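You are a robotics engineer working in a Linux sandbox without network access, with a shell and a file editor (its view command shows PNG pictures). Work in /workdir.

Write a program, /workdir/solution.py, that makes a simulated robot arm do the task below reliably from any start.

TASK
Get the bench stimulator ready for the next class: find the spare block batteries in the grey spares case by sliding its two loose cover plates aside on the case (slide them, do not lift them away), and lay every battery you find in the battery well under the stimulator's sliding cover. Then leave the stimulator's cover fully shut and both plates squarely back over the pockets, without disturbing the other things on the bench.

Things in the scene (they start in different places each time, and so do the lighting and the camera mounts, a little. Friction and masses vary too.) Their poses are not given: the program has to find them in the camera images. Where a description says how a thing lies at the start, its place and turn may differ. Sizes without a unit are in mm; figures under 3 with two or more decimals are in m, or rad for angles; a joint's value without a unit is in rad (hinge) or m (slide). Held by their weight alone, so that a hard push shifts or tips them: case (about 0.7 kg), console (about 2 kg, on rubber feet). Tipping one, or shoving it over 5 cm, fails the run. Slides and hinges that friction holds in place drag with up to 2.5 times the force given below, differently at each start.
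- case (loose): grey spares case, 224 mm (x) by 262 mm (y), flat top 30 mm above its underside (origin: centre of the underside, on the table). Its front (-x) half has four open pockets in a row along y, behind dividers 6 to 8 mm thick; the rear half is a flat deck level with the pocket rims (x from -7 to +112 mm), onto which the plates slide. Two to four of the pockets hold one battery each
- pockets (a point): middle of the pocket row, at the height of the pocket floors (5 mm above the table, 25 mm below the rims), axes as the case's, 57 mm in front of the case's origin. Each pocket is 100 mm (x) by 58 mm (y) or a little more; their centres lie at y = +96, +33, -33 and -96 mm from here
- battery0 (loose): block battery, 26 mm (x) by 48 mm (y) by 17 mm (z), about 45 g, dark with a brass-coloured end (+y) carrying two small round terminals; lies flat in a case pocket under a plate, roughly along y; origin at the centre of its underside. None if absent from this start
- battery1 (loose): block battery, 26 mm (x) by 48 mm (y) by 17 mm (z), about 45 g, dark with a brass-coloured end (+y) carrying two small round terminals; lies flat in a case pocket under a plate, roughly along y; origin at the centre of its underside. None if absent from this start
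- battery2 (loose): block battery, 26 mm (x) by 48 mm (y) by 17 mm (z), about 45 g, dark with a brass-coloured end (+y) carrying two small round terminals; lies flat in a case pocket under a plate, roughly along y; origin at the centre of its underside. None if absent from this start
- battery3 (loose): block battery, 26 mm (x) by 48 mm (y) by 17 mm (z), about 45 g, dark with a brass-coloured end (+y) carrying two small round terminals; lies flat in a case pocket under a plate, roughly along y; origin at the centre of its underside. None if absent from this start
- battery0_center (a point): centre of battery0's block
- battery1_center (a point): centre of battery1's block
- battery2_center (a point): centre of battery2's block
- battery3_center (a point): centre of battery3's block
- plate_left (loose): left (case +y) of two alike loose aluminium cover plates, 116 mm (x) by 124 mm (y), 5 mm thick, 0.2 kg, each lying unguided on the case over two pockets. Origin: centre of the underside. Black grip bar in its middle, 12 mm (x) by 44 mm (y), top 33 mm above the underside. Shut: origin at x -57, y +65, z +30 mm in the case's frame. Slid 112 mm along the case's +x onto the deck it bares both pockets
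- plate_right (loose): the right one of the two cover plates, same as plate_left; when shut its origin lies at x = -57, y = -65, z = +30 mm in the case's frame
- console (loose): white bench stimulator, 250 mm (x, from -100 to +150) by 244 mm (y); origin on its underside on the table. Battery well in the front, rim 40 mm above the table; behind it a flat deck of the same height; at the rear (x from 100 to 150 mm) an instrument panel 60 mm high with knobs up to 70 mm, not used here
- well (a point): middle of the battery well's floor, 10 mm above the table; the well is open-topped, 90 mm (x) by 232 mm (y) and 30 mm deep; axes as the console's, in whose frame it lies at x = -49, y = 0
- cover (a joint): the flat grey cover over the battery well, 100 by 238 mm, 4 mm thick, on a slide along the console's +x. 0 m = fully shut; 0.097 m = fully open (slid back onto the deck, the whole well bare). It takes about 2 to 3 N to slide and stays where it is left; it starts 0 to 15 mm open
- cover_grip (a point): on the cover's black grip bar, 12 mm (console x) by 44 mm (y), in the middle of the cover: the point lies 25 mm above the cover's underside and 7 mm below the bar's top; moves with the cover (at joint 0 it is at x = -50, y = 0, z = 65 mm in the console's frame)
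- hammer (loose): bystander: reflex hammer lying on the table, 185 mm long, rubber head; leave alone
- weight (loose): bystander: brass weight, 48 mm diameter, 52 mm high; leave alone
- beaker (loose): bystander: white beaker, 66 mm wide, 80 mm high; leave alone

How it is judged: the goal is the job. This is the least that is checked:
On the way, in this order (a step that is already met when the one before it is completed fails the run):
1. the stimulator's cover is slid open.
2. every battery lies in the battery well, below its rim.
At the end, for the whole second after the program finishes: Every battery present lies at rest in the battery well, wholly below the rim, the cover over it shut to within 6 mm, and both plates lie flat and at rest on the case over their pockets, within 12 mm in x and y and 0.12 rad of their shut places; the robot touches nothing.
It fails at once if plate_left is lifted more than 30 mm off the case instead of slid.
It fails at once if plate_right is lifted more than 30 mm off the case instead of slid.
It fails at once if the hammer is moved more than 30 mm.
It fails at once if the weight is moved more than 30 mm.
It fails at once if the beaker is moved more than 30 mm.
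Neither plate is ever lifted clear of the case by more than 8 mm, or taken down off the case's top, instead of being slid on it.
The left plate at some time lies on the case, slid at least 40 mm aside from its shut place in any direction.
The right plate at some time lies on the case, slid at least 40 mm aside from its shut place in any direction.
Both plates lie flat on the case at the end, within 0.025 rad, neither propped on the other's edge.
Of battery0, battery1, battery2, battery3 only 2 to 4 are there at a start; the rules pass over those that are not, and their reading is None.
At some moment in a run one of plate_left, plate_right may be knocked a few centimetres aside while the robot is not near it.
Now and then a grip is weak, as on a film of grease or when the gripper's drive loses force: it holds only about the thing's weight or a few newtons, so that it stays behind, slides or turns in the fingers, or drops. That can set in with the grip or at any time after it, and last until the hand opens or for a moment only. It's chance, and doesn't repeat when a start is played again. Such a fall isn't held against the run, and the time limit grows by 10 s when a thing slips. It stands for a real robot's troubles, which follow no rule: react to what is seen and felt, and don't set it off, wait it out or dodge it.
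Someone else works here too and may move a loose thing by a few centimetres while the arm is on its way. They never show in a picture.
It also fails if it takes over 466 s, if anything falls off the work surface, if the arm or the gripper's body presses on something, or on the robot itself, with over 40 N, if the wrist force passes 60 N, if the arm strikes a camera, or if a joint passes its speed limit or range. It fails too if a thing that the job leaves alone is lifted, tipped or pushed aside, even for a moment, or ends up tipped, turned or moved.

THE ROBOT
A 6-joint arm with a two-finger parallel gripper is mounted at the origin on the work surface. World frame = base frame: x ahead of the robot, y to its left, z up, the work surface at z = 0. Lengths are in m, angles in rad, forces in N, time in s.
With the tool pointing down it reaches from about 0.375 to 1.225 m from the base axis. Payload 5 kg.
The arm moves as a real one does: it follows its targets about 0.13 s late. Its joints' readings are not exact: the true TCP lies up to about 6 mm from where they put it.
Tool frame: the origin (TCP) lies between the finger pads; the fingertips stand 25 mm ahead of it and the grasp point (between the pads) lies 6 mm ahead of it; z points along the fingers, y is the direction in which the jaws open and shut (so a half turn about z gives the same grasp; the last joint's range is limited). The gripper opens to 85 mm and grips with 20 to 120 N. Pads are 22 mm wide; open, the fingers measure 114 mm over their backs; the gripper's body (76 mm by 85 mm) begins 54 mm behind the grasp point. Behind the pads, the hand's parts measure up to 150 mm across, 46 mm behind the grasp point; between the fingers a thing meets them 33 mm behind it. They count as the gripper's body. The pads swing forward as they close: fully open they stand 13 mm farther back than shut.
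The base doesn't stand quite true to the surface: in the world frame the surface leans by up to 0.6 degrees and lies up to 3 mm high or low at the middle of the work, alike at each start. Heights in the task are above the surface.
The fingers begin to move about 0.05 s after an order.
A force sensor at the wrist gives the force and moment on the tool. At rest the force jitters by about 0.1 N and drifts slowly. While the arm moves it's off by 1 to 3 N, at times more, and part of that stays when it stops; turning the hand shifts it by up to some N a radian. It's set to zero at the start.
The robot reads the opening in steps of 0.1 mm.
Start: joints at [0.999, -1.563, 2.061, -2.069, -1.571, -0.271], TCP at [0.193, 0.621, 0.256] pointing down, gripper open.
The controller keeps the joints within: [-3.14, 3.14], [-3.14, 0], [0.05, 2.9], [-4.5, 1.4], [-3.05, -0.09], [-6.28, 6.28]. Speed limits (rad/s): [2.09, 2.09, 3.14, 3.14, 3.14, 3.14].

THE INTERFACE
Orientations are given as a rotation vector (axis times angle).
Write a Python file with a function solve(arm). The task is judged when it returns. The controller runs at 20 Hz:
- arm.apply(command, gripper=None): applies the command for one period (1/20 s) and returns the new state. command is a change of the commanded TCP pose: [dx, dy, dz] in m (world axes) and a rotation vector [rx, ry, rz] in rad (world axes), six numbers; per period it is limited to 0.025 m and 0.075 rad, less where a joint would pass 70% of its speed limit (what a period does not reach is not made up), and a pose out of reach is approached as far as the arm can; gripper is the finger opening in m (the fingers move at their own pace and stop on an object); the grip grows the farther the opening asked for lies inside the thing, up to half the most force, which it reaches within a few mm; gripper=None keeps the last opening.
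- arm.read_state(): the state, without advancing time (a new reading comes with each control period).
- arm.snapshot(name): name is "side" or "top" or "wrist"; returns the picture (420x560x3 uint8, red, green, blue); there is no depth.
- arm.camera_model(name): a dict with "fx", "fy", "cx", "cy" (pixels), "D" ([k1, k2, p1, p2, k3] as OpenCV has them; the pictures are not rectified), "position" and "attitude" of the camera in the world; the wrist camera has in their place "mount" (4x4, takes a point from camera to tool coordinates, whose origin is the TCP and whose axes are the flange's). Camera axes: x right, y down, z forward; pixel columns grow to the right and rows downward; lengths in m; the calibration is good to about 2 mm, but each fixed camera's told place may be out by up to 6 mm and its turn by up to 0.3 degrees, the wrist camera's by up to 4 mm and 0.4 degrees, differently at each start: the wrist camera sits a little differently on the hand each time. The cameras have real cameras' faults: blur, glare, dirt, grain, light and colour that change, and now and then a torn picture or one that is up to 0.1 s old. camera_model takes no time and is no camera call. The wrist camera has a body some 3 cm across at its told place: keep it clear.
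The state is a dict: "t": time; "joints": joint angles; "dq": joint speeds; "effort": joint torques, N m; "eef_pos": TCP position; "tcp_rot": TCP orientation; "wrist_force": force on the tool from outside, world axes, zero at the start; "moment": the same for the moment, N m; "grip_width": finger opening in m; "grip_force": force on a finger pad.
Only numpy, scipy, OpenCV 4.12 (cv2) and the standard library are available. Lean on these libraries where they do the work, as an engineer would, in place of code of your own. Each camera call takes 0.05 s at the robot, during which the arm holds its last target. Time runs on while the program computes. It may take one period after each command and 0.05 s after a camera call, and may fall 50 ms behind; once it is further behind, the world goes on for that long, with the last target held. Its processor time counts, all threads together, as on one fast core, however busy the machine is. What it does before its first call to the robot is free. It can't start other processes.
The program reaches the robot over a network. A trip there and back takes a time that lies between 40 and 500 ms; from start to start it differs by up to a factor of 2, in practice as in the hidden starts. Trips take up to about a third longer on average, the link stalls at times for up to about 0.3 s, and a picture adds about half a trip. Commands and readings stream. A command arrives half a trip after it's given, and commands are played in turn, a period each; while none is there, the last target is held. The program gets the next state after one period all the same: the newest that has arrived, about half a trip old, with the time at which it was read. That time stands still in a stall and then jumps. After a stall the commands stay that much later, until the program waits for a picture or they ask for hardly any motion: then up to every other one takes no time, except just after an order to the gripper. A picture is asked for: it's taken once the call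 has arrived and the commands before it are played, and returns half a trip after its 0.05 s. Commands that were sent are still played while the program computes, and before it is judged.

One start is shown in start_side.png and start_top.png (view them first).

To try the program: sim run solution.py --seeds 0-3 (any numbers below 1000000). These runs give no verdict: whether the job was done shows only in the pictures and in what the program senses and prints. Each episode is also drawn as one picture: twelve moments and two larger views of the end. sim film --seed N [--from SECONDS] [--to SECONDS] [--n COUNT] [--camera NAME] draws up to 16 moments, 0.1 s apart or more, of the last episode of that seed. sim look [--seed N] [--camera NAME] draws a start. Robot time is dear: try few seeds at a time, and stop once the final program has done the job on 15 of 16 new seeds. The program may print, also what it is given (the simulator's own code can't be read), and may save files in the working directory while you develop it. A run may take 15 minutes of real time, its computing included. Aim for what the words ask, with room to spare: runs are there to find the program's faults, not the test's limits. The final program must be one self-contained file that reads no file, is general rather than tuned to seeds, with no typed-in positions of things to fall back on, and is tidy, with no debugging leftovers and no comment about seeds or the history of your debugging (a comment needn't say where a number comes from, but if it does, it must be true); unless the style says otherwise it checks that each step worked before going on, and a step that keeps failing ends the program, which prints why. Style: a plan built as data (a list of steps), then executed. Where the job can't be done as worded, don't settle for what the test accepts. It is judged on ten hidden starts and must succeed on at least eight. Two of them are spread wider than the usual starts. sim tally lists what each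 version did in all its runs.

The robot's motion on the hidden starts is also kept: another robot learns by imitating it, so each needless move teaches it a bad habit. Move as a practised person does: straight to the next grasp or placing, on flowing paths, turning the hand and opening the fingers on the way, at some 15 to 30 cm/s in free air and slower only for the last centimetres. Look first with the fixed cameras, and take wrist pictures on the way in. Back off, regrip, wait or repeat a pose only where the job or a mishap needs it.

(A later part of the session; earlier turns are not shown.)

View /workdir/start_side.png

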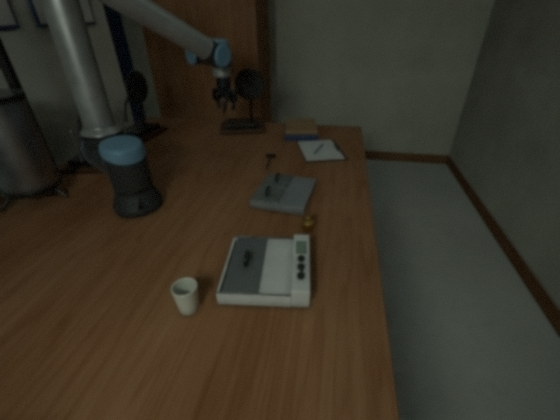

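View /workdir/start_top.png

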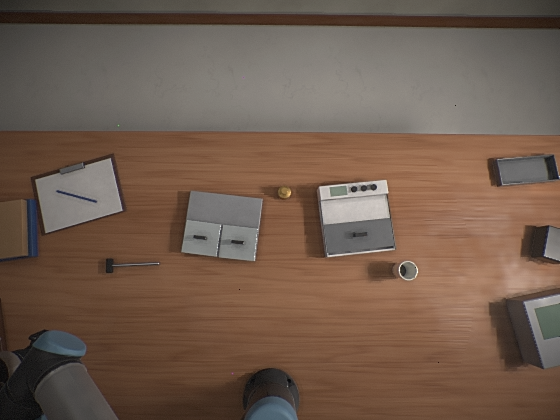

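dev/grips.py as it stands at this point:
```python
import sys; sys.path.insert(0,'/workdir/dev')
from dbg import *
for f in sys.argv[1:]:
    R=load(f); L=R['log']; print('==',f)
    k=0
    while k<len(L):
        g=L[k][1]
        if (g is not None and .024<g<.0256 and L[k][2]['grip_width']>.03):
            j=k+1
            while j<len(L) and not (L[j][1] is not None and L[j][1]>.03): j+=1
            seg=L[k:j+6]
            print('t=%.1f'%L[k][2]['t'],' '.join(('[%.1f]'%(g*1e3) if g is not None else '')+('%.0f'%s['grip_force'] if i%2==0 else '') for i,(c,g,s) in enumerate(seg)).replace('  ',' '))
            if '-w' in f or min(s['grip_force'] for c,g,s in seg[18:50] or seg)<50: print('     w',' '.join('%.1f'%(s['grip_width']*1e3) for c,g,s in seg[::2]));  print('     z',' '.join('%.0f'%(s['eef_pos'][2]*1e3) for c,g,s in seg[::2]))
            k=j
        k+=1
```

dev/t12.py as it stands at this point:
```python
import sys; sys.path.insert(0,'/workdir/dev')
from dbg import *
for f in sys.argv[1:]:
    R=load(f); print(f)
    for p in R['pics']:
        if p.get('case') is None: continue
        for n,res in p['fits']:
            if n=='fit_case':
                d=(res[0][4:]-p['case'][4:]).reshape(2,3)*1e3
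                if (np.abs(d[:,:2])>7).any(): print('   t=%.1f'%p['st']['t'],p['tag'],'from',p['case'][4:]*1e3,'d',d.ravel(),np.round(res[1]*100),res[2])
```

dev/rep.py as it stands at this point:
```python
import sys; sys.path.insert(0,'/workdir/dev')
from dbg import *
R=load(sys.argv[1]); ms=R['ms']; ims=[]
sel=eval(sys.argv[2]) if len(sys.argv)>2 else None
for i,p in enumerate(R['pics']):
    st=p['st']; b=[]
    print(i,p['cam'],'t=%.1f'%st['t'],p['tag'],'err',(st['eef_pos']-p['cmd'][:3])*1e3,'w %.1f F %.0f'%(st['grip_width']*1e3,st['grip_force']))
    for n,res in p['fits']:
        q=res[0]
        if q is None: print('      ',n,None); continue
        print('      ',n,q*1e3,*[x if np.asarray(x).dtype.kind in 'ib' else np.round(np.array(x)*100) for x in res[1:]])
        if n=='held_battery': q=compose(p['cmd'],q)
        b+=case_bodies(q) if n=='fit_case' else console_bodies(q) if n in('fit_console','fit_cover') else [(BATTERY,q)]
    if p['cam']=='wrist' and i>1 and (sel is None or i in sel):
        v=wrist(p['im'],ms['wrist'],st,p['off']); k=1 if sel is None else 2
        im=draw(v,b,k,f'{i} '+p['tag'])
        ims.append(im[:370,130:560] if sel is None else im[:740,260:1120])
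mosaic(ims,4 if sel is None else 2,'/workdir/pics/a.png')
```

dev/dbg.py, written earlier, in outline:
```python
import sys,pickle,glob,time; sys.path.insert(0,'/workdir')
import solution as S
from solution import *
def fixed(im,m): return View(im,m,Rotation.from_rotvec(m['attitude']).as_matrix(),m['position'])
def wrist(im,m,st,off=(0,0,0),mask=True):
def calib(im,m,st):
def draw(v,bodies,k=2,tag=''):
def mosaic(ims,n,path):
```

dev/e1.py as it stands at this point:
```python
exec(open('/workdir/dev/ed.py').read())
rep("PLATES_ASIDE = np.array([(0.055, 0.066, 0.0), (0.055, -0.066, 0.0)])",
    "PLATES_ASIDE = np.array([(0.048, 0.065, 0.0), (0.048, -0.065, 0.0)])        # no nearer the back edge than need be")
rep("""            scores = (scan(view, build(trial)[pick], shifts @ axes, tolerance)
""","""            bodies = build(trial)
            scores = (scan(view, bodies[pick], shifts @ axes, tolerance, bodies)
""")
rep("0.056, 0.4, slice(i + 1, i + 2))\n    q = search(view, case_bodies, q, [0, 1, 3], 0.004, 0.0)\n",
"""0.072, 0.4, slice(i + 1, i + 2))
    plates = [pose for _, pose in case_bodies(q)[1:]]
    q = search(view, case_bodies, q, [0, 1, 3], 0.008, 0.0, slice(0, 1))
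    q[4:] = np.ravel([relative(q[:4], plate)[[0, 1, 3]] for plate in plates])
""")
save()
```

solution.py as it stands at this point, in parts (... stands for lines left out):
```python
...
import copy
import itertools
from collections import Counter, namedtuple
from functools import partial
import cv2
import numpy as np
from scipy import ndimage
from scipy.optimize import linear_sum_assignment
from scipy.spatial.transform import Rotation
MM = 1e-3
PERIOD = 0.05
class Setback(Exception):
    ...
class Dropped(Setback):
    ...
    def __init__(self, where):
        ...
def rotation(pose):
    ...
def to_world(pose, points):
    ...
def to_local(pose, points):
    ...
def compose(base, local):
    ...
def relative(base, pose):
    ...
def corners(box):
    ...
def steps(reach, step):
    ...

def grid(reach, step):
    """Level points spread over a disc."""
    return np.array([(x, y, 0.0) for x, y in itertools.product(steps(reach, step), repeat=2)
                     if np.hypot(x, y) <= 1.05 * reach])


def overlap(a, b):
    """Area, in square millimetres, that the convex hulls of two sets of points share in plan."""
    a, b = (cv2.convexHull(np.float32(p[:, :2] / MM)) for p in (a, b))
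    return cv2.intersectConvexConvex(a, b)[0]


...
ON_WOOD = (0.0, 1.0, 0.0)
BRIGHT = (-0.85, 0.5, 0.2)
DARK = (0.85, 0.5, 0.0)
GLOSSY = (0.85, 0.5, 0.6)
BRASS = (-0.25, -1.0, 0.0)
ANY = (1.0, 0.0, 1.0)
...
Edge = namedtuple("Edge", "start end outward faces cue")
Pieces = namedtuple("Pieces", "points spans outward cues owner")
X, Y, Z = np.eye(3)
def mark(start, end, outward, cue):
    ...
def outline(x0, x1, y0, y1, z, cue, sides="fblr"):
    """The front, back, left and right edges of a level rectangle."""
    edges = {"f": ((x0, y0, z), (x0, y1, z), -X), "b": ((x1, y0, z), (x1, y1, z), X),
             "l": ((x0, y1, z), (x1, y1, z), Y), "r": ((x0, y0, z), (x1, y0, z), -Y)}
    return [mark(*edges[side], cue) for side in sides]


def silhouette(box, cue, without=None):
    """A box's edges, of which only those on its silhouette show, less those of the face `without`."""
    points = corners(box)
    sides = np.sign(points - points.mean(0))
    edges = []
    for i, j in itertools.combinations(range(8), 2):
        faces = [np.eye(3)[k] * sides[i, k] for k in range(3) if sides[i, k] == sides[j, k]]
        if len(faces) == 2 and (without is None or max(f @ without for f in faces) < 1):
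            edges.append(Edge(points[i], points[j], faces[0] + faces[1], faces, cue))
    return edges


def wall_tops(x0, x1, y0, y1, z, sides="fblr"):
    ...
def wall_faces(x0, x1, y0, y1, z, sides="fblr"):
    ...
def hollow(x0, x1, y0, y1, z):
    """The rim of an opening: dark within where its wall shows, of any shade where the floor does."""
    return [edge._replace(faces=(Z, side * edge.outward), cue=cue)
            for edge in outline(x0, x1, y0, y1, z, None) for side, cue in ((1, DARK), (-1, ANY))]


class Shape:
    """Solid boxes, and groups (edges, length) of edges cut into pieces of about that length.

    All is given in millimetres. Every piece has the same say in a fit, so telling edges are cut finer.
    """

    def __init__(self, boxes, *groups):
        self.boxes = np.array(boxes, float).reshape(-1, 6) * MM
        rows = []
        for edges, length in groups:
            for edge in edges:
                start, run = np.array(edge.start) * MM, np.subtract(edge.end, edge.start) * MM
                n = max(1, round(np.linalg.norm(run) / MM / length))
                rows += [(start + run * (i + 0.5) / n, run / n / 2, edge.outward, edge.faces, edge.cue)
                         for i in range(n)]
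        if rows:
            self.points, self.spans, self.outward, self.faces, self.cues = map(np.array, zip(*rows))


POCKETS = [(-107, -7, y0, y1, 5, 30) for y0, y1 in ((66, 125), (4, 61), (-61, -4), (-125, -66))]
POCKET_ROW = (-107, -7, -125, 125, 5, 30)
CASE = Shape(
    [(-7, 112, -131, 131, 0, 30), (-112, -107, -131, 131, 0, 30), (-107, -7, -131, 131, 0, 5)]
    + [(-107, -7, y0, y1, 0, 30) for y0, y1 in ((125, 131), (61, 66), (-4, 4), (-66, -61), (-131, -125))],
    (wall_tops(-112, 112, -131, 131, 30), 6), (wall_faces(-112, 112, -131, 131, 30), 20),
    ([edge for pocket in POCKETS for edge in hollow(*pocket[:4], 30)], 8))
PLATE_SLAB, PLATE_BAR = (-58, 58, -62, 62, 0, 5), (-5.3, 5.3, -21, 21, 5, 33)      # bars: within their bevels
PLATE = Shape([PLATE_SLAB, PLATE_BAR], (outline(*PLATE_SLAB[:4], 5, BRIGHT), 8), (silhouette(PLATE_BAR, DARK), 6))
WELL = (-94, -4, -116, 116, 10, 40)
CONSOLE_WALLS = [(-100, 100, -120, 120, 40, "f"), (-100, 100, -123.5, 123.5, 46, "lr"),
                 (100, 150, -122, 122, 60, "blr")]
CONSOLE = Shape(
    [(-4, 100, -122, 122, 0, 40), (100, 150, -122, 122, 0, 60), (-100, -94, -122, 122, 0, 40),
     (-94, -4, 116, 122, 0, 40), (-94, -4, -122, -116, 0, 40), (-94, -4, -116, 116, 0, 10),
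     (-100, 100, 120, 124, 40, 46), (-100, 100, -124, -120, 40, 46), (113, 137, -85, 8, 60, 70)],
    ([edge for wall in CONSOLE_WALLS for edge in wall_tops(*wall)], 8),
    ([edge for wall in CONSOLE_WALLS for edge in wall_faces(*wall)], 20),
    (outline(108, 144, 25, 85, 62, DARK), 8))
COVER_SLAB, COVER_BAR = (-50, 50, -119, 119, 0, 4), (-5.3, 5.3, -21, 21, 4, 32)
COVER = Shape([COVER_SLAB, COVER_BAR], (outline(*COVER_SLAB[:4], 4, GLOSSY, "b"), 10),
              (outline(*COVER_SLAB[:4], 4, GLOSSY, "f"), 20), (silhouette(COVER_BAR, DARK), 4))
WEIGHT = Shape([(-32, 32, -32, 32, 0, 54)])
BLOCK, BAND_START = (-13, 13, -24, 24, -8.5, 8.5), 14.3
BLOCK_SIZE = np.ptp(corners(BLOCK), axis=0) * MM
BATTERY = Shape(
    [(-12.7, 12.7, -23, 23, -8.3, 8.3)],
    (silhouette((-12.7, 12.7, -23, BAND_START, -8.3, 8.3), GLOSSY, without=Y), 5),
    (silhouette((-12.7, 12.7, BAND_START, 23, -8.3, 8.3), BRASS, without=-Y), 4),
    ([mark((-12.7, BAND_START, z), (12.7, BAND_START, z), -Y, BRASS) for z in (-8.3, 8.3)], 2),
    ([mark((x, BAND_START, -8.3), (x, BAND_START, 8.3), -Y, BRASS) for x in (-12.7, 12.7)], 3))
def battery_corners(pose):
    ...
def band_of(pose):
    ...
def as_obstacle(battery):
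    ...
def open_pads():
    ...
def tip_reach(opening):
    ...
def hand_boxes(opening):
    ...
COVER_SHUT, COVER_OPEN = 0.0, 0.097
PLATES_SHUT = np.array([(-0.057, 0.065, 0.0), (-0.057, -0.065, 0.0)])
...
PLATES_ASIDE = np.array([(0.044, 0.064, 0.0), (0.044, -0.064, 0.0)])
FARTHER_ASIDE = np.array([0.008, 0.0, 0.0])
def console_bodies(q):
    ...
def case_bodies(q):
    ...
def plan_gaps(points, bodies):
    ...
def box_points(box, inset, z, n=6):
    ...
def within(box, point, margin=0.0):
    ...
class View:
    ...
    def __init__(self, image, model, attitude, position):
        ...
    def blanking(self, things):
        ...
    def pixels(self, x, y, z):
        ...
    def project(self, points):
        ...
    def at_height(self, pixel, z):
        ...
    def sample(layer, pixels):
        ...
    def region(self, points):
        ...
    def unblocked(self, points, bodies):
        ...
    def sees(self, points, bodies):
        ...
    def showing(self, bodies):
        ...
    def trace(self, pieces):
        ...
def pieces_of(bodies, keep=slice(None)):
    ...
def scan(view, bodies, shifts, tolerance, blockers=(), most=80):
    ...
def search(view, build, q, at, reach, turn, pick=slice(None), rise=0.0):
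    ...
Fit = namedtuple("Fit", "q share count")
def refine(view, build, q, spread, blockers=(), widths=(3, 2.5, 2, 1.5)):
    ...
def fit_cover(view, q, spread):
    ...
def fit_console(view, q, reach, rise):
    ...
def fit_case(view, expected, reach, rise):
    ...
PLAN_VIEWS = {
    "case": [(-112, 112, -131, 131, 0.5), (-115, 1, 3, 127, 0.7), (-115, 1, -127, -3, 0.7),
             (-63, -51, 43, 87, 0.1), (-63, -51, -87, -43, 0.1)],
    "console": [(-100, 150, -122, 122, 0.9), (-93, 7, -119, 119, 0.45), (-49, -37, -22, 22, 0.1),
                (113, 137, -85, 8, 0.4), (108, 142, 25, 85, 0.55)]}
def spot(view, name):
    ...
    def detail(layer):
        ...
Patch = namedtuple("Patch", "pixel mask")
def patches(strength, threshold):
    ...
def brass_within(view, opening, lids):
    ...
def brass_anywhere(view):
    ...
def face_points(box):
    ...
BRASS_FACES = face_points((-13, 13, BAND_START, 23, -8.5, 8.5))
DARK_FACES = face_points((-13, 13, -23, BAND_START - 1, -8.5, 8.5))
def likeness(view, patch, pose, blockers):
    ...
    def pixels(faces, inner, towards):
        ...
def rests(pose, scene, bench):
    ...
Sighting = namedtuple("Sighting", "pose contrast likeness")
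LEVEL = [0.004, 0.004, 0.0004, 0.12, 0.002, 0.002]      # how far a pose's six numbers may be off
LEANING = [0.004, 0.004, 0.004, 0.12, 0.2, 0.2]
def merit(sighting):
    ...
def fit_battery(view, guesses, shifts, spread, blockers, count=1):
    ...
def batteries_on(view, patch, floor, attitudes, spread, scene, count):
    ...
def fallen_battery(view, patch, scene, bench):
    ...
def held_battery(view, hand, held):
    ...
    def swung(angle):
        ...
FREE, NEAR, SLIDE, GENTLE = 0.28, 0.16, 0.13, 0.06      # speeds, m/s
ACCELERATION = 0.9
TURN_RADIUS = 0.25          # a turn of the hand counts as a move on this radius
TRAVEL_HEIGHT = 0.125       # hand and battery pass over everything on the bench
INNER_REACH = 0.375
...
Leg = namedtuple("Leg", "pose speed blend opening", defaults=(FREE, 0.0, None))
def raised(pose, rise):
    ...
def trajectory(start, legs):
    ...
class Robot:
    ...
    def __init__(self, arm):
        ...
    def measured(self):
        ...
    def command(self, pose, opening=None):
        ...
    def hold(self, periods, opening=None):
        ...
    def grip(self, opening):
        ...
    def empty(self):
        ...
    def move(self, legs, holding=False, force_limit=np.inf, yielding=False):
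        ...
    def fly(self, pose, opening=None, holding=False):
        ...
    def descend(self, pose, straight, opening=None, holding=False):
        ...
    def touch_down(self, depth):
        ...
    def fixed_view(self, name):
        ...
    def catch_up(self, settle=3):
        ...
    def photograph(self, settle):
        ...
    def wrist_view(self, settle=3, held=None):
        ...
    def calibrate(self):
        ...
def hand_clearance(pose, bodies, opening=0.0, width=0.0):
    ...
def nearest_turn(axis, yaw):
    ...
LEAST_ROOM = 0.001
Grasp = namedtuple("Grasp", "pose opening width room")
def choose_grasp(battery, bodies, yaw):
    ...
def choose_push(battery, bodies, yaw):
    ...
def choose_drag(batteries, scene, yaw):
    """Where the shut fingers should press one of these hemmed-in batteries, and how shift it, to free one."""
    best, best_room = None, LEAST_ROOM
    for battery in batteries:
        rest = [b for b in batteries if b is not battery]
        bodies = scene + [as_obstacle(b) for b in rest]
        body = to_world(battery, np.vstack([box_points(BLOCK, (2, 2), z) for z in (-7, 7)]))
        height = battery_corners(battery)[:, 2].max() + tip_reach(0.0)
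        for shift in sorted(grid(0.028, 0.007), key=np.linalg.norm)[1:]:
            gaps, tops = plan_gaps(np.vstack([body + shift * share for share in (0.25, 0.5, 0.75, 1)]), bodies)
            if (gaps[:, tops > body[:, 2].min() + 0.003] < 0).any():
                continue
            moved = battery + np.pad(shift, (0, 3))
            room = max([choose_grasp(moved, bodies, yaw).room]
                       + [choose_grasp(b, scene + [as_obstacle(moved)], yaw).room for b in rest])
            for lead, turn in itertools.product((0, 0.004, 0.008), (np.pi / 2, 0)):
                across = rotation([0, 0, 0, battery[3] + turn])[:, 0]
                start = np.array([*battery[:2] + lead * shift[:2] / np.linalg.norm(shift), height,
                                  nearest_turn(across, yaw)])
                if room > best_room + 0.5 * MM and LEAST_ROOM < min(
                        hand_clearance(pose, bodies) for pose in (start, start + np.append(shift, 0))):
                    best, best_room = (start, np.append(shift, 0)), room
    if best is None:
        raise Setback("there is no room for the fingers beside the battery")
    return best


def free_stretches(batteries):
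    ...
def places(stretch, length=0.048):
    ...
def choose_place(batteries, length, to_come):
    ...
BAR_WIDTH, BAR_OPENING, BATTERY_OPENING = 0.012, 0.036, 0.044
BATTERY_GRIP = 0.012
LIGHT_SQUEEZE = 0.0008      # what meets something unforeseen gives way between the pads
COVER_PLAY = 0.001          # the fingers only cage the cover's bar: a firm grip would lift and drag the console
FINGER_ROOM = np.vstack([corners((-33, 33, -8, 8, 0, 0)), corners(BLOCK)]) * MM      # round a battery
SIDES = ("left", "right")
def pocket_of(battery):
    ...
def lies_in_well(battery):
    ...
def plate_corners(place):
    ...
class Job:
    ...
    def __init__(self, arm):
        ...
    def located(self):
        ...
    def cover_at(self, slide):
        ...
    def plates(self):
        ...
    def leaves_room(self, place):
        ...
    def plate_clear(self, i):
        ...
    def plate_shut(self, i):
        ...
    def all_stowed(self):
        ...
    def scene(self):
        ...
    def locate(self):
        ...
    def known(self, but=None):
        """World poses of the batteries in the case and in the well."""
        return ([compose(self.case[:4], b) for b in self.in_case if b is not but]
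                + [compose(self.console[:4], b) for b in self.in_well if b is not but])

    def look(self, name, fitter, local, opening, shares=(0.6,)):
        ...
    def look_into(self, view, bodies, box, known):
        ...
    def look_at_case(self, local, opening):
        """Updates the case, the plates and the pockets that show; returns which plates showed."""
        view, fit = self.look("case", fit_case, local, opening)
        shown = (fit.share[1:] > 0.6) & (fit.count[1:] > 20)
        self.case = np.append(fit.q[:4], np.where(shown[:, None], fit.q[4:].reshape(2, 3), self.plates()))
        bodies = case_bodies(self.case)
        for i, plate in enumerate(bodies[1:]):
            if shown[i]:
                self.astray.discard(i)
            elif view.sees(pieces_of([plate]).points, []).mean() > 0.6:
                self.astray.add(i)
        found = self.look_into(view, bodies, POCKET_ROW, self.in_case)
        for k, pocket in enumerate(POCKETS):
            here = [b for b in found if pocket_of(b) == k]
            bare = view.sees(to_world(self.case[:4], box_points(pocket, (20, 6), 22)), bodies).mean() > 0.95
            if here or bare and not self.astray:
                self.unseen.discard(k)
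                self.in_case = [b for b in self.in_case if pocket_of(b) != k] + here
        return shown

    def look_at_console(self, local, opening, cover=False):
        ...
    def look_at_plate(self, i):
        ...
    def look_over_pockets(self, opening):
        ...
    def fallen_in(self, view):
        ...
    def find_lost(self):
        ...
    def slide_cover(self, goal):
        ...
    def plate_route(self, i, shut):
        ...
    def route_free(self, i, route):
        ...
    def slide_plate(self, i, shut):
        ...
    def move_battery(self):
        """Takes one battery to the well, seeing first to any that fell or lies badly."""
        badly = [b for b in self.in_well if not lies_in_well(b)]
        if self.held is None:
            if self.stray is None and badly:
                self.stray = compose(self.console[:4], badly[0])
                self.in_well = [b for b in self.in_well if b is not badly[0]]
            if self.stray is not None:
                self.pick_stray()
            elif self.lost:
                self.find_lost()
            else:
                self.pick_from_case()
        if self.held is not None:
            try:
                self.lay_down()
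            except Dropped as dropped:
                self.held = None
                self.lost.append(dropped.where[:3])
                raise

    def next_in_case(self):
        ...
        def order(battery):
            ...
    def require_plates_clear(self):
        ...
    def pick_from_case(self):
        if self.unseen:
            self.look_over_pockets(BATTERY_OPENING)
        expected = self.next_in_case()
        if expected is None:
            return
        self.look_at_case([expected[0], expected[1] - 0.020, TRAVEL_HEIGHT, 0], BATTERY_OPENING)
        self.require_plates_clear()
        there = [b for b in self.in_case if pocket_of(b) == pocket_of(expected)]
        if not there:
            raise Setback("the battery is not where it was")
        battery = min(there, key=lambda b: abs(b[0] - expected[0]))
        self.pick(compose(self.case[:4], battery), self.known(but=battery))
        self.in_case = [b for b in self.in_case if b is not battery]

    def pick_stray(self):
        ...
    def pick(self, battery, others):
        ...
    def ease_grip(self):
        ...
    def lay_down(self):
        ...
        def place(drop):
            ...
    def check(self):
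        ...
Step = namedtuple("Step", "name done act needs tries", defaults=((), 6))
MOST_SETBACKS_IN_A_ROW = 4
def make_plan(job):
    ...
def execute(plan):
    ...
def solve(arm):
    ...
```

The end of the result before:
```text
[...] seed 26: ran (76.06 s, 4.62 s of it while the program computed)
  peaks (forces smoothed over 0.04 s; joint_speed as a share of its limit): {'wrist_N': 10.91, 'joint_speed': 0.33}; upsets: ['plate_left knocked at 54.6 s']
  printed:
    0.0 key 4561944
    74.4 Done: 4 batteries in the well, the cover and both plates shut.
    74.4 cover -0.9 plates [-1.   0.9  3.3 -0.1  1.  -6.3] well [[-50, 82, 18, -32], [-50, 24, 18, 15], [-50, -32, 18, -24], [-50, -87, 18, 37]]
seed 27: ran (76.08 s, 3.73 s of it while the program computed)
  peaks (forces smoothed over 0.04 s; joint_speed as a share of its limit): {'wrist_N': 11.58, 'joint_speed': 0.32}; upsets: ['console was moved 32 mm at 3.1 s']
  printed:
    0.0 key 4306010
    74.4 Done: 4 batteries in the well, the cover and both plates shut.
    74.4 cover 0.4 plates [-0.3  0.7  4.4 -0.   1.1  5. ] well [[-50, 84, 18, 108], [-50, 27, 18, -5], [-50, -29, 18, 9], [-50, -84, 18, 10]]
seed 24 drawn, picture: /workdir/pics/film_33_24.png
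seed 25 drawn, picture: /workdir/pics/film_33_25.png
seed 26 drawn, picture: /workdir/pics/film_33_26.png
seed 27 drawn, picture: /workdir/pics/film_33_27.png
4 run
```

```bash
cd /workdir && sed -i 's/if (g is not None and .024<g<.0256 and L\[k\]\[2\]\[.grip_width.\]>.03):/if g is not None and abs(g-.012)<1e-6:/' dev/grips.py; F="data/r_4416858.pkl data/r_4272203.pkl data/r_4561944.pkl data/r_4306010.pkl"; python3 dev/grips.py $F | grep -v "^     " | cut -c1-200; python3 dev/t12.py $F; python3 dev/rep.py 4306010 | cut -c1-140
```

```text
== data/r_4416858.pkl
t=23.6 [12.0]0 0 0 0 0 60 60 60 60 59 59 59 59 59 59 59 59 59 59 59 59 59 59 59 59 59 59 59 59 59 [25.2]59 59 27 27 27 27 27 27 27 27 27 27 27 [36.3] 27 27 27
t=33.0 [12.0]0 0 0 0 0 60 60 60 60 59 59 59 59 59 59 59 59 59 59 59 59 59 59 59 [25.2] 59 59 27 27 27 27 27 27 27 27 27 27 [36.3]27 27 27 
== data/r_4272203.pkl
t=24.8 [12.0]0 0 0 0 0 60 60 59 59 59 59 59 59 59 59 59 59 59 59 59 59 59 59 59 59 [25.2] 59 59 26 26 26 26 26 26 26 26 26 26 [36.3]26 26 26 
t=33.1 [12.0]0 0 0 0 0 59 60 59 59 59 59 59 59 59 59 59 59 59 59 59 59 59 59 59 [25.2]59 59 26 26 26 26 26 26 26 26 26 26 26 [36.3] 26 26 26
t=42.2 [12.0]0 0 0 0 1 60 60 59 59 59 59 59 59 59 59 59 59 59 59 59 59 59 59 59 59 59 59 59 59 59 59 [25.2] 59 59 26 26 26 26 26 26 26 26 26 26 [36.3]26 26 26 
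t=52.1 [12.0]0 0 0 0 0 60 60 60 59 59 59 59 59 59 59 59 59 59 59 59 59 59 59 59 59 59 59 59 59 59 59 59 59 59 59 [25.2] 59 59 26 26 26 26 26 26 26 26 26 26 [36.3]26 26 26 
== data/r_4561944.pkl
t=24.9 [12.0]0 0 0 0 0 0 59 59 59 59 59 59 59 59 59 59 59 59 59 59 [25.2]59 59 25 25 25 25 25 25 25 25 25 25 25 [36.3] 25 25 25
t=32.7 [12.0]0 0 0 0 0 0 59 60 59 59 59 59 59 59 59 59 59 59 59 59 [25.2]59 59 25 25 25 25 25 25 25 25 25 25 25 [36.3] 25 25 25
t=41.9 [12.0]0 0 0 0 0 60 60 60 59 59 59 59 59 59 59 59 59 59 59 59 59 59 59 59 59 59 [25.2]59 59 25 25 25 25 25 25 25 25 25 25 25 [36.3] 25 25 25
t=51.0 [12.0]0 0 0 0 0 0 60 60 59 59 59 59 59 59 59 59 59 59 59 59 59 59 59 59 59 59 59 59 59 59 [25.2]59 59 25 25 25 25 25 25 25 25 25 25 25 [36.3] 25 25 25
== data/r_4306010.pkl
t=24.0 [12.0]0 0 0 0 0 0 56 56 56 56 56 56 56 56 56 56 56 56 56 56 56 56 56 56 56 56 56 56 [25.2]56 56 43 43 43 43 43 43 43 43 43 43 43 [36.3] 43 43 43
t=33.4 [12.0]0 0 0 0 0 0 0 60 59 11 9 9 9 9 9 9 9 9 9 9 9 9 9 [25.2] 9 9 26 26 26 26 26 26 26 26 26 26 [36.3]26 26 26 
t=42.4 [12.0]0 0 0 0 0 58 60 60 60 59 59 59 59 59 59 59 59 59 59 59 59 59 59 [25.2] 59 59 25 25 25 25 25 25 25 25 25 25 [36.3]25 25 25 
t=51.5 [12.0]0 0 0 0 0 0 60 60 59 59 59 59 59 59 59 59 59 59 59 59 59 59 59 59 59 [25.2] 59 59 25 25 25 25 25 25 25 25 25 25 [36.3]25 25 25 
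data/r_4416858.pkl
   t=31.7 lay the batteries in the well from [ 42.5  62.8   2.2  41.3 -63.9   4.2] d [  6.1 -14.5 -23.3   1.7   7.5   6. ] [ 83.  90. 100.] [120  59   4]
   t=51.3 slide the right plate back from [-57.   65.    0.   41.3 -63.9   4.2] d [ -0.2   0.8   2.8   1.4 -12.4 -28.4] [99. 93. 56.] [136  46  77]
   t=52.9 slide the right plate back from [-57.2  65.8   2.8  41.3 -63.9   4.2] d [ -0.2   0.1   2.4   1.6 -12.3 -28.7] [87. 91. 66.] [146  47  88]
data/r_4272203.pkl
data/r_4561944.pkl
   t=64.8 slide the left plate back from [ 45.3  64.1  -5.6  43.  -64.9  -1.2] d [-46.4 -12.7  69.9  -1.8  -5.1  26.1] [94. 82. 80.] [161  84  15]
data/r_4306010.pkl
0 top t=0.4 find the case and the stimulator err [0. 0. 0.] w 85.4 F 0
1 wrist t=1.3 find the case and the stimulator err [ 0. -0. -0.] w 85.4 F 0
2 wrist t=4.3 open the cover err [-0.  0.  0.] w 36.0 F 0
       fit_cover [432.6 231.9   6.7 -91.6  12.3] [97. 84.] [79 74]
       fit_console [432.6 231.9   6.7 -91.6  12.3] [97. 84.] [79 74]
3 wrist t=8.0 open the cover err [ 0. -0.  0.] w 36.0 F 0
       fit_cover [432.5 231.6   6.3 -87.5  96.8] [95. 75.] [103  56]
4 wrist t=10.5 slide the left plate aside err [0. 0. 0.] w 36.0 F 0
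       fit_case [ 558.3 -102.3    4.2  -53.9  -54.5   64.7   12.   -54.9  -66.6    3.4] [ 89.  88. 100.] [73 80 11]
5 wrist t=15.8 slide the right plate aside err [ 0. -0.  0.] w 36.0 F 0
       fit_case [ 555.5 -103.3    5.2  -52.    45.4   63.7    4.7  -53.   -66.2    8.2] [81. 91. 87.] [139  47  79]
       battery_at [508.4 -69.4  18.6  60.   -0.   -0.1] 51.0 98.0
6 wrist t=20.6 lay the batteries in the well err [ 0. -0.  0.] w 44.1 F 0
       fit_case [ 555.  -102.1    6.2  -54.1   45.5   63.6    3.4   42.9  -64.6    1.6] [87. 92. 91.] [206  72  82]
       battery_at [508.3 -68.4  19.6  48.4  -0.   -0. ] 51.0 93.0
       battery_at [498.5  -3.7  19.6   1.8  -0.   -0. ] 50.0 94.0
       battery_at [ 498.1 -134.3   19.6  111.6   -0.     0. ] 37.0 94.0
       battery_at [ 483.3 -194.8   19.6   91.4    0.    -0. ] 40.0 93.0
7 wrist t=22.5 lay the batteries in the well err [-0.  0. -0.] w 44.1 F 0
       fit_case [ 556.  -102.6    5.5  -54.9   45.4   63.8    1.6   42.7  -64.2    2.6] [82. 90. 96.] [183  70  72]
       battery_at [509.4 -68.7  18.9  47.8  -0.   -0.1] 52.0 87.0
       battery_at [499.7  -4.2  19.    0.7  -0.   -0.1] 40.0 70.0
       battery_at [ 496.7 -135.3   19.   -48.8   -0.     0. ] 41.0 89.0
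       battery_at [ 484.3 -195.    19.    96.2    0.1   -0. ] 39.0 97.0
8 wrist t=27.7 lay the batteries in the well err [-0. -0. -0.] w 25.3 F 43
       fit_cover [432.3 232.3   7.2 -88.3  97.8] [82. 95.] [79 22]
       fit_console [432.3 232.3   7.2 -88.3  97.8] [82. 95.] [79 22]
       held_battery [  0.   0. -19.   0.  -0.   0.] False
9 wrist t=32.0 lay the batteries in the well err [ 0. -0. -0.] w 44.1 F 0
       fit_case [ 556.7 -102.     6.   -54.4   45.2   63.6   -2.5   42.   -64.3    2. ] [ 91.  93. 100.] [117  67   6]
       battery_at [500.1  -3.6  19.5  -7.6  -0.   -0. ] 44.0 96.0
       battery_at [509.8 -67.8  19.5  78.6   0.   -0.1] 47.0 98.0
10 wrist t=36.5 lay the batteries in the well err [-0. -0. -0.] w 25.3 F 26
       fit_cover [432.2 232.3   7.1 -89.1  97.4] [100.  92.] [88 63]
       fit_console [432.2 232.3   7.1 -89.1  97.4] [100.  92.] [88 63]
       battery_at [391.  320.9  25.5  -2.6   0.1   0. ] 61.0 95.0
       held_battery [  0.   0. -19.  -0.  -0.  -0.] False
11 wrist t=40.9 lay the batteries in the well err [-0.  0. -0.] w 44.1 F 0
       fit_case [ 556.4 -102.6    5.8  -52.1   45.6   63.5   -0.2   42.4  -64.6   -3.2] [ 86.  94. 100.] [189  88  38]
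       battery_at [509.  -68.6  19.3  51.6  -0.   -0. ] 42.0 100.0
       battery_at [ 485.4 -194.9   19.3  151.2   -0.    -0. ] 28.0 65.0
12 wrist t=45.6 lay the batteries in the well err [-0.  0. -0.] w 25.3 F 25
       fit_cover [432.  232.8   7.1 -92.6  97.6] [100.  92.] [61 71]
       fit_console [432.  232.8   7.1 -92.6  97.6] [100.  92.] [61 71]
       battery_at [390.9 320.5  25.6   8.7  -0.   -0.1] 55.0 98.0
       battery_at [ 385.8  263.9   25.6 -113.1    0.    -0. ] 60.0 87.0
       held_battery [  0.   0. -19.  -0.  -0.  -0.] False
13 wrist t=50.1 lay the batteries in the well err [-0.  0. -0.] w 44.1 F 0
       fit_case [ 555.3 -102.8    6.1  -53.1   45.4   63.     9.8   42.3  -65.2    2.4] [79. 97. 89.] [171  31  88]
       battery_at [ 483.8 -196.    19.6   98.5   -0.    -0. ] 38.0 98.0
14 wrist t=54.9 lay the batteries in the well err [-0.  0. -0.] w 25.3 F 25
       fit_cover [432.  232.8   6.9 -93.5  97.6] [100.  82.] [57 67]
       fit_console [432.  232.8   6.9 -93.5  97.6] [100.  82.] [57 67]
       battery_at [ 385.5  263.5   25.4 -100.1   -0.    -0. ] 52.0 94.0
       battery_at [ 380.3  208.3   25.3 -106.1    0.    -0. ] 60.0 95.0
       held_battery [  0.   0. -19.  -0.  -0.  -0.] False
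15 wrist t=58.3 shut the cover err [-0.  0. -0.] w 36.0 F 0
       fit_cover [432.5 232.7   6.4 -90.6  97. ] [100.  82.] [93 72]
       fit_console [432.5 232.7   6.4 -90.6  97. ] [100.  82.] [93 72]
       battery_at [380.4 208.8  24.8 -81.3   0.    0. ] 58.0 98.0
       battery_at [390.6 320.8  24.9  17.1  -0.   -0. ] 56.0 95.0
       battery_at [375.5 153.5  24.8 -80.7   0.1   0. ] 49.0 95.0
       battery_at [385.7 264.1  24.9 -95.6  -0.    0. ] 54.0 77.0
16 wrist t=62.0 shut the cover err [ 0.  0. -0.] w 36.0 F 0
       fit_cover [432.5 232.    6.4 -89.8   0.4] [100.  77.] [22 57]
17 wrist t=64.8 slide the left plate back err [-0.  0. -0.] w 36.0 F 0
       fit_case [ 557.5 -102.9    4.8  -52.6   45.6   63.6    0.7   43.   -64.5   -0.2] [ 97.  89. 100.] [183  79  16]
18 wrist t=69.8 slide the right plate back err [-0.  0. -0.] w 36.0 F 0
       fit_case [ 556.8 -103.3    4.3  -54.6  -56.1   65.8    0.9   43.1  -64.9    4.1] [100.  98.  91.] [149  47  80]
19 wrist t=74.4 check the plates err [ 0.  0. -0.] w 36.0 F 0
       fit_case [ 557.1 -102.9    4.4  -57.6  -57.3   65.7    4.4  -57.   -63.9    5. ] [99. 86. 96.] [67 72 79]
```

```bash
cd /workdir && python3 - <<'E'
import sys; sys.path.insert(0,'/workdir/dev')
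from dbg import *
ims=[]
R=load('4306010'); p=R['pics'][7]; v=wrist(p['im'],R['ms']['wrist'],p['st'],p['off'])
ims+=[draw(v,b,3,'')[200:1000,550:1350] for b in ([],[(BATTERY,r[0]) for n,r in p['fits'] if n=='battery_at'])]
R=load('4416858'); p=[p for p in R['pics'] if p['tag']=='slide the right plate back'][0]; v=wrist(p['im'],R['ms']['wrist'],p['st'],p['off'])
ims+=[draw(v,b,3,'')[100:900,550:1350] for b in ([],case_bodies(p['fits'][0][1][0]))]
mosaic(ims,2,'pics/a.png')
E
```

View /workdir/pics/a.png

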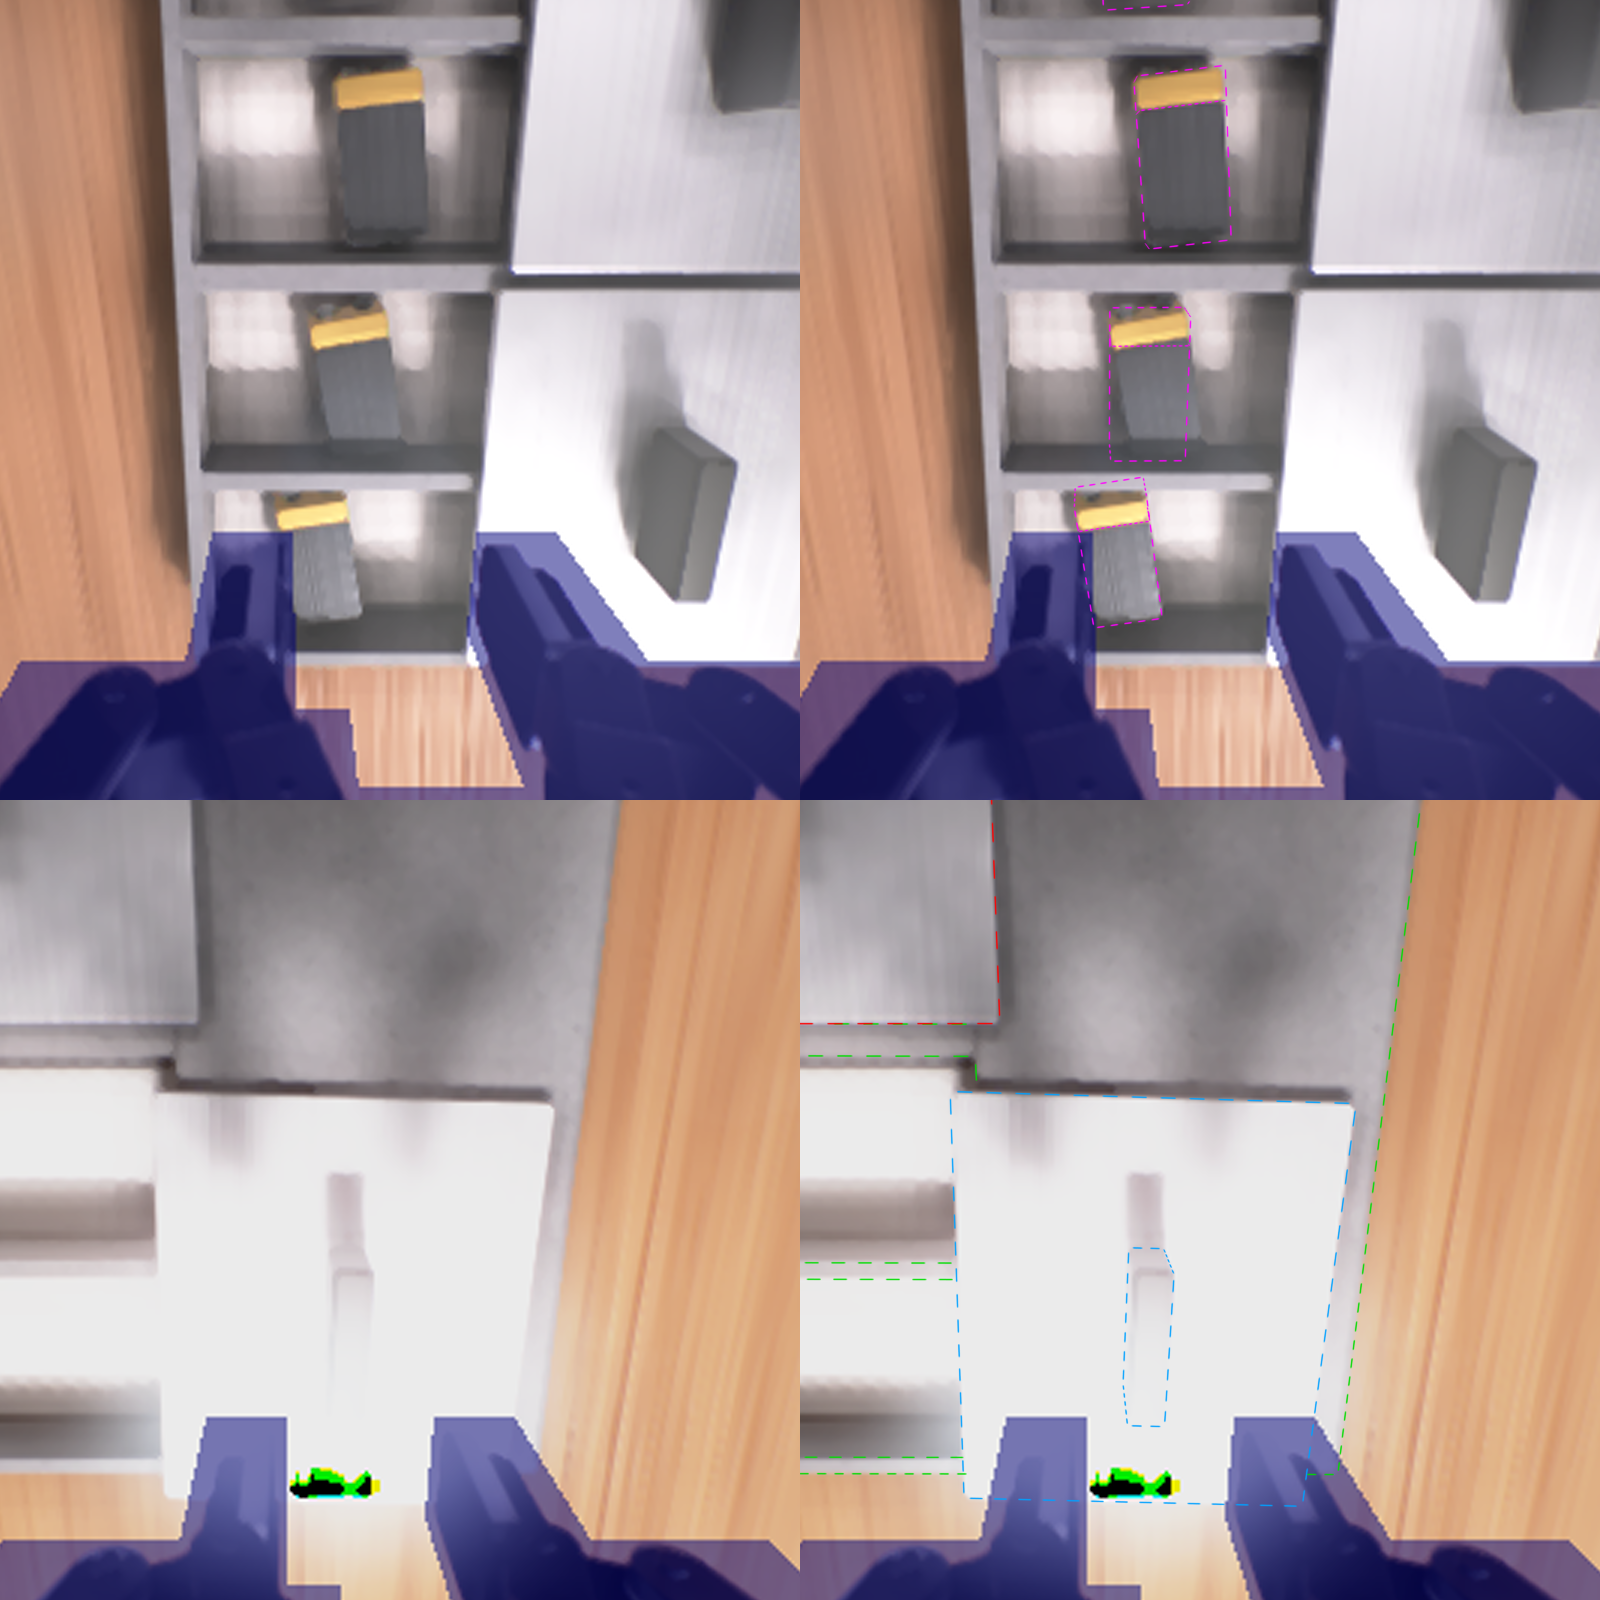

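```bash
cd /workdir && cat > dev/e10.py <<'E'
exec(open('/workdir/dev/ed.py').read())
between("            if here or bare and","        return shown",'''            if here or bare and not self.astray:
                self.unseen.discard(k)
            if here:
                self.in_case = [b for b in self.in_case if pocket_of(b) != k] + here
''')
between("        self.look_at_case([expected[0]","        battery = min(there",'''        for aside, height in ((0.0, TRAVEL_HEIGHT), (0.04, 0.16)):
            self.look_at_case([expected[0] + aside, expected[1] - 0.020, height, 0], BATTERY_OPENING)
            self.require_plates_clear()
            there = [b for b in self.in_case if pocket_of(b) == pocket_of(expected)]
            if all(b is not expected for b in there):       # seen anew
                break
        else:
            self.in_case = without(self.in_case, expected)
            raise Setback("the battery is not where it was")
''')
rep("self.in_case = [b for b in self.in_case if b is not battery]","self.in_case = without(self.in_case, battery)")
rep("self.in_well = [b for b in self.in_well if b is not badly[0]]","self.in_well = without(self.in_well, badly[0])")
rep("rest = [b for b in batteries if b is not battery]","rest = without(batteries, battery)")
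rep("for b in self.in_case if b is not but]","for b in without(self.in_case, but)]")
rep("for b in self.in_well if b is not but])","for b in self.in_well])")
rep("def overlap(a, b):",'''def without(poses, pose):
    return [other for other in poses if other is not pose]


def overlap(a, b):''')
rep("def silhouette(box, cue, without=None):","def silhouette(box, cue, joined=None):")
rep("less those of the face `without`","less those of the face `joined`")
rep("(without is None or max(f @ without for f in faces) < 1)","(joined is None or max(f @ joined for f in faces) < 1)")
rep("without=Y","joined=Y"); rep("without=-Y","joined=-Y")
save()
E
python3 dev/e10.py; cat > dev/t19.py <<'E'
import sys; sys.path.insert(0,'/workdir/dev')
from dbg import *
cv2.setNumThreads(1); cnt=int(sys.argv[1])
bo=S.batteries_on
S.batteries_on=lambda v,p,f,a,s,sc,c: bo(v,p,f,a,s,sc,cnt if c==2 else c)
E=[];bad=[];T=[];M=[];miss=[]
for key in '4576833 4515110 4424102 4241777 4403216 4532411 4520399 4416858 4272203 4561944 4306010'.split():
    R=load(key); B={}; job=Job.__new__(Job); vis={}
    for i,p in enumerate(R['pics']):
        f=[r for n,r in p['fits'] if n=='fit_case']
        if not f or 'lay' not in p['tag']: continue
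        v=wrist(p['im'],R['ms']['wrist'],p['st'],p['off']); q=f[-1][0]; t=time.process_time()
        found=job.look_into(v,case_bodies(q),POCKET_ROW,[relative(q[:4],b) for b in p['known']]); T.append(time.process_time()-t)
        for b in found: B.setdefault(pocket_of(b),[]).append((i,b,v.sees(battery_corners(compose(q[:4],b)),[]).all()))
        for b in p['known']:
            l=relative(q[:4],b)
            if within(POCKET_ROW,l) and v.sees(battery_corners(b),[]).all() and pocket_of(l) not in map(pocket_of,found): miss.append((key,i))
    for k,L in B.items():
        m=np.median([b for _,b,_ in L],0); M.append(m[0])
        for i,b,whole in L:
            e=(b-m)*1e3
            if whole:
                E.append(e[[0,1,3]])
                if abs(e[3])>50 or abs(e[0])>2.2: bad.append((key,i,k,np.round(e[[0,1,3]]).tolist()))
print(cnt,len(E),np.sqrt(np.mean(np.square(E),0)),'t %.2f'%np.mean(T),bad,'miss',miss)
if cnt==2: print(np.sort(M)*1e3)
E
for k in 2 3 5 9; do OMP_NUM_THREADS=1 python3 dev/t19.py $k > /tmp/o$k 2>&1 & done; wait; cat /tmp/o{2,3,5,9}
```

```text
2 98 [ 0.6  0.2 28.9] t 0.09 [('4515110', 6, 2, [-1.0, 0.0, -58.0]), ('4515110', 7, 2, [1.0, -0.0, 58.0]), ('4424102', 11, 0, [-2.0, 0.0, -90.0]), ('4424102', 9, 1, [-3.0, 0.0, -127.0]), ('4424102', 6, 2, [-1.0, -0.0, -70.0]), ('4424102', 7, 2, [1.0, 0.0, 70.0]), ('4403216', 10, 1, [2.0, 0.0, 113.0]), ('4532411', 14, 3, [-1.0, -0.0, -62.0]), ('4306010', 6, 2, [1.0, 0.0, 80.0]), ('4306010', 7, 2, [-1.0, -0.0, -80.0])] miss [('4424102', 7)]
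[-67.9 -66.8 -66.5 -65.2 -64.9 -64.2 -64.1 -63.5 -63.4 -63.4 -63.1 -62.1 -61.8 -60.2 -58.8 -58.8 -58.7 -58.6 -57.9 -56.3 -55.7 -55.3 -55.1 -54.6 -54.2 -54.1 -54.  -53.7 -53.5 -53.4 -53.3 -52.9 -52.7 -51.6 -50.8 -50.
 -48.6 -48. ]
3 98 [ 0.6  0.2 29.9] t 0.11 [('4424102', 11, 0, [-2.0, 0.0, -92.0]), ('4424102', 9, 1, [-3.0, 0.0, -127.0]), ('4424102', 6, 2, [-1.0, -0.0, -70.0]), ('4424102', 7, 2, [1.0, 0.0, 70.0]), ('4403216', 10, 1, [2.0, 0.0, 111.0]), ('4532411', 12, 3, [1.0, 0.0, 72.0]), ('4306010', 6, 2, [1.0, 0.0, 93.0]), ('4306010', 7, 2, [-1.0, -0.0, -93.0])] miss [('4424102', 7)]
5 99 [ 0.7  0.2 36.1] t 0.14 [('4576833', 6, 1, [2.0, 0.0, 87.0]), ('4576833', 7, 1, [-2.0, -0.0, -87.0]), ('4424102', 11, 0, [-2.0, 0.0, -92.0]), ('4424102', 9, 1, [-3.0, 0.0, -130.0]), ('4403216', 10, 1, [2.0, 0.0, 107.0]), ('4532411', 12, 3, [1.0, 0.0, 72.0]), ('4306010', 6, 2, [2.0, 0.0, 101.0]), ('4306010', 7, 2, [-2.0, -0.0, -101.0]), ('4306010', 6, 3, [2.0, 0.0, 109.0]), ('4306010', 13, 3, [-2.0, -1.0, -154.0])] miss [('4424102', 7)]
9 99 [ 0.7  0.2 37.6] t 0.20 [('4576833', 6, 1, [2.0, 0.0, 87.0]), ('4576833', 7, 1, [-2.0, -0.0, -87.0]), ('4515110', 6, 2, [-1.0, 0.0, -63.0]), ('4515110', 7, 2, [1.0, -0.0, 63.0]), ('4424102', 11, 0, [-2.0, 1.0, -101.0]), ('4424102', 9, 1, [-3.0, 0.0, -138.0]), ('4403216', 10, 1, [2.0, 0.0, 105.0]), ('4532411', 12, 3, [1.0, 0.0, 64.0]), ('4306010', 6, 2, [2.0, 0.0, 101.0]), ('4306010', 7, 2, [-2.0, -0.0, -101.0]), ('4306010', 6, 3, [2.0, 0.0, 109.0]), ('4306010', 13, 3, [-2.0, -1.0, -154.0])] miss [('4424102', 7)]
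```

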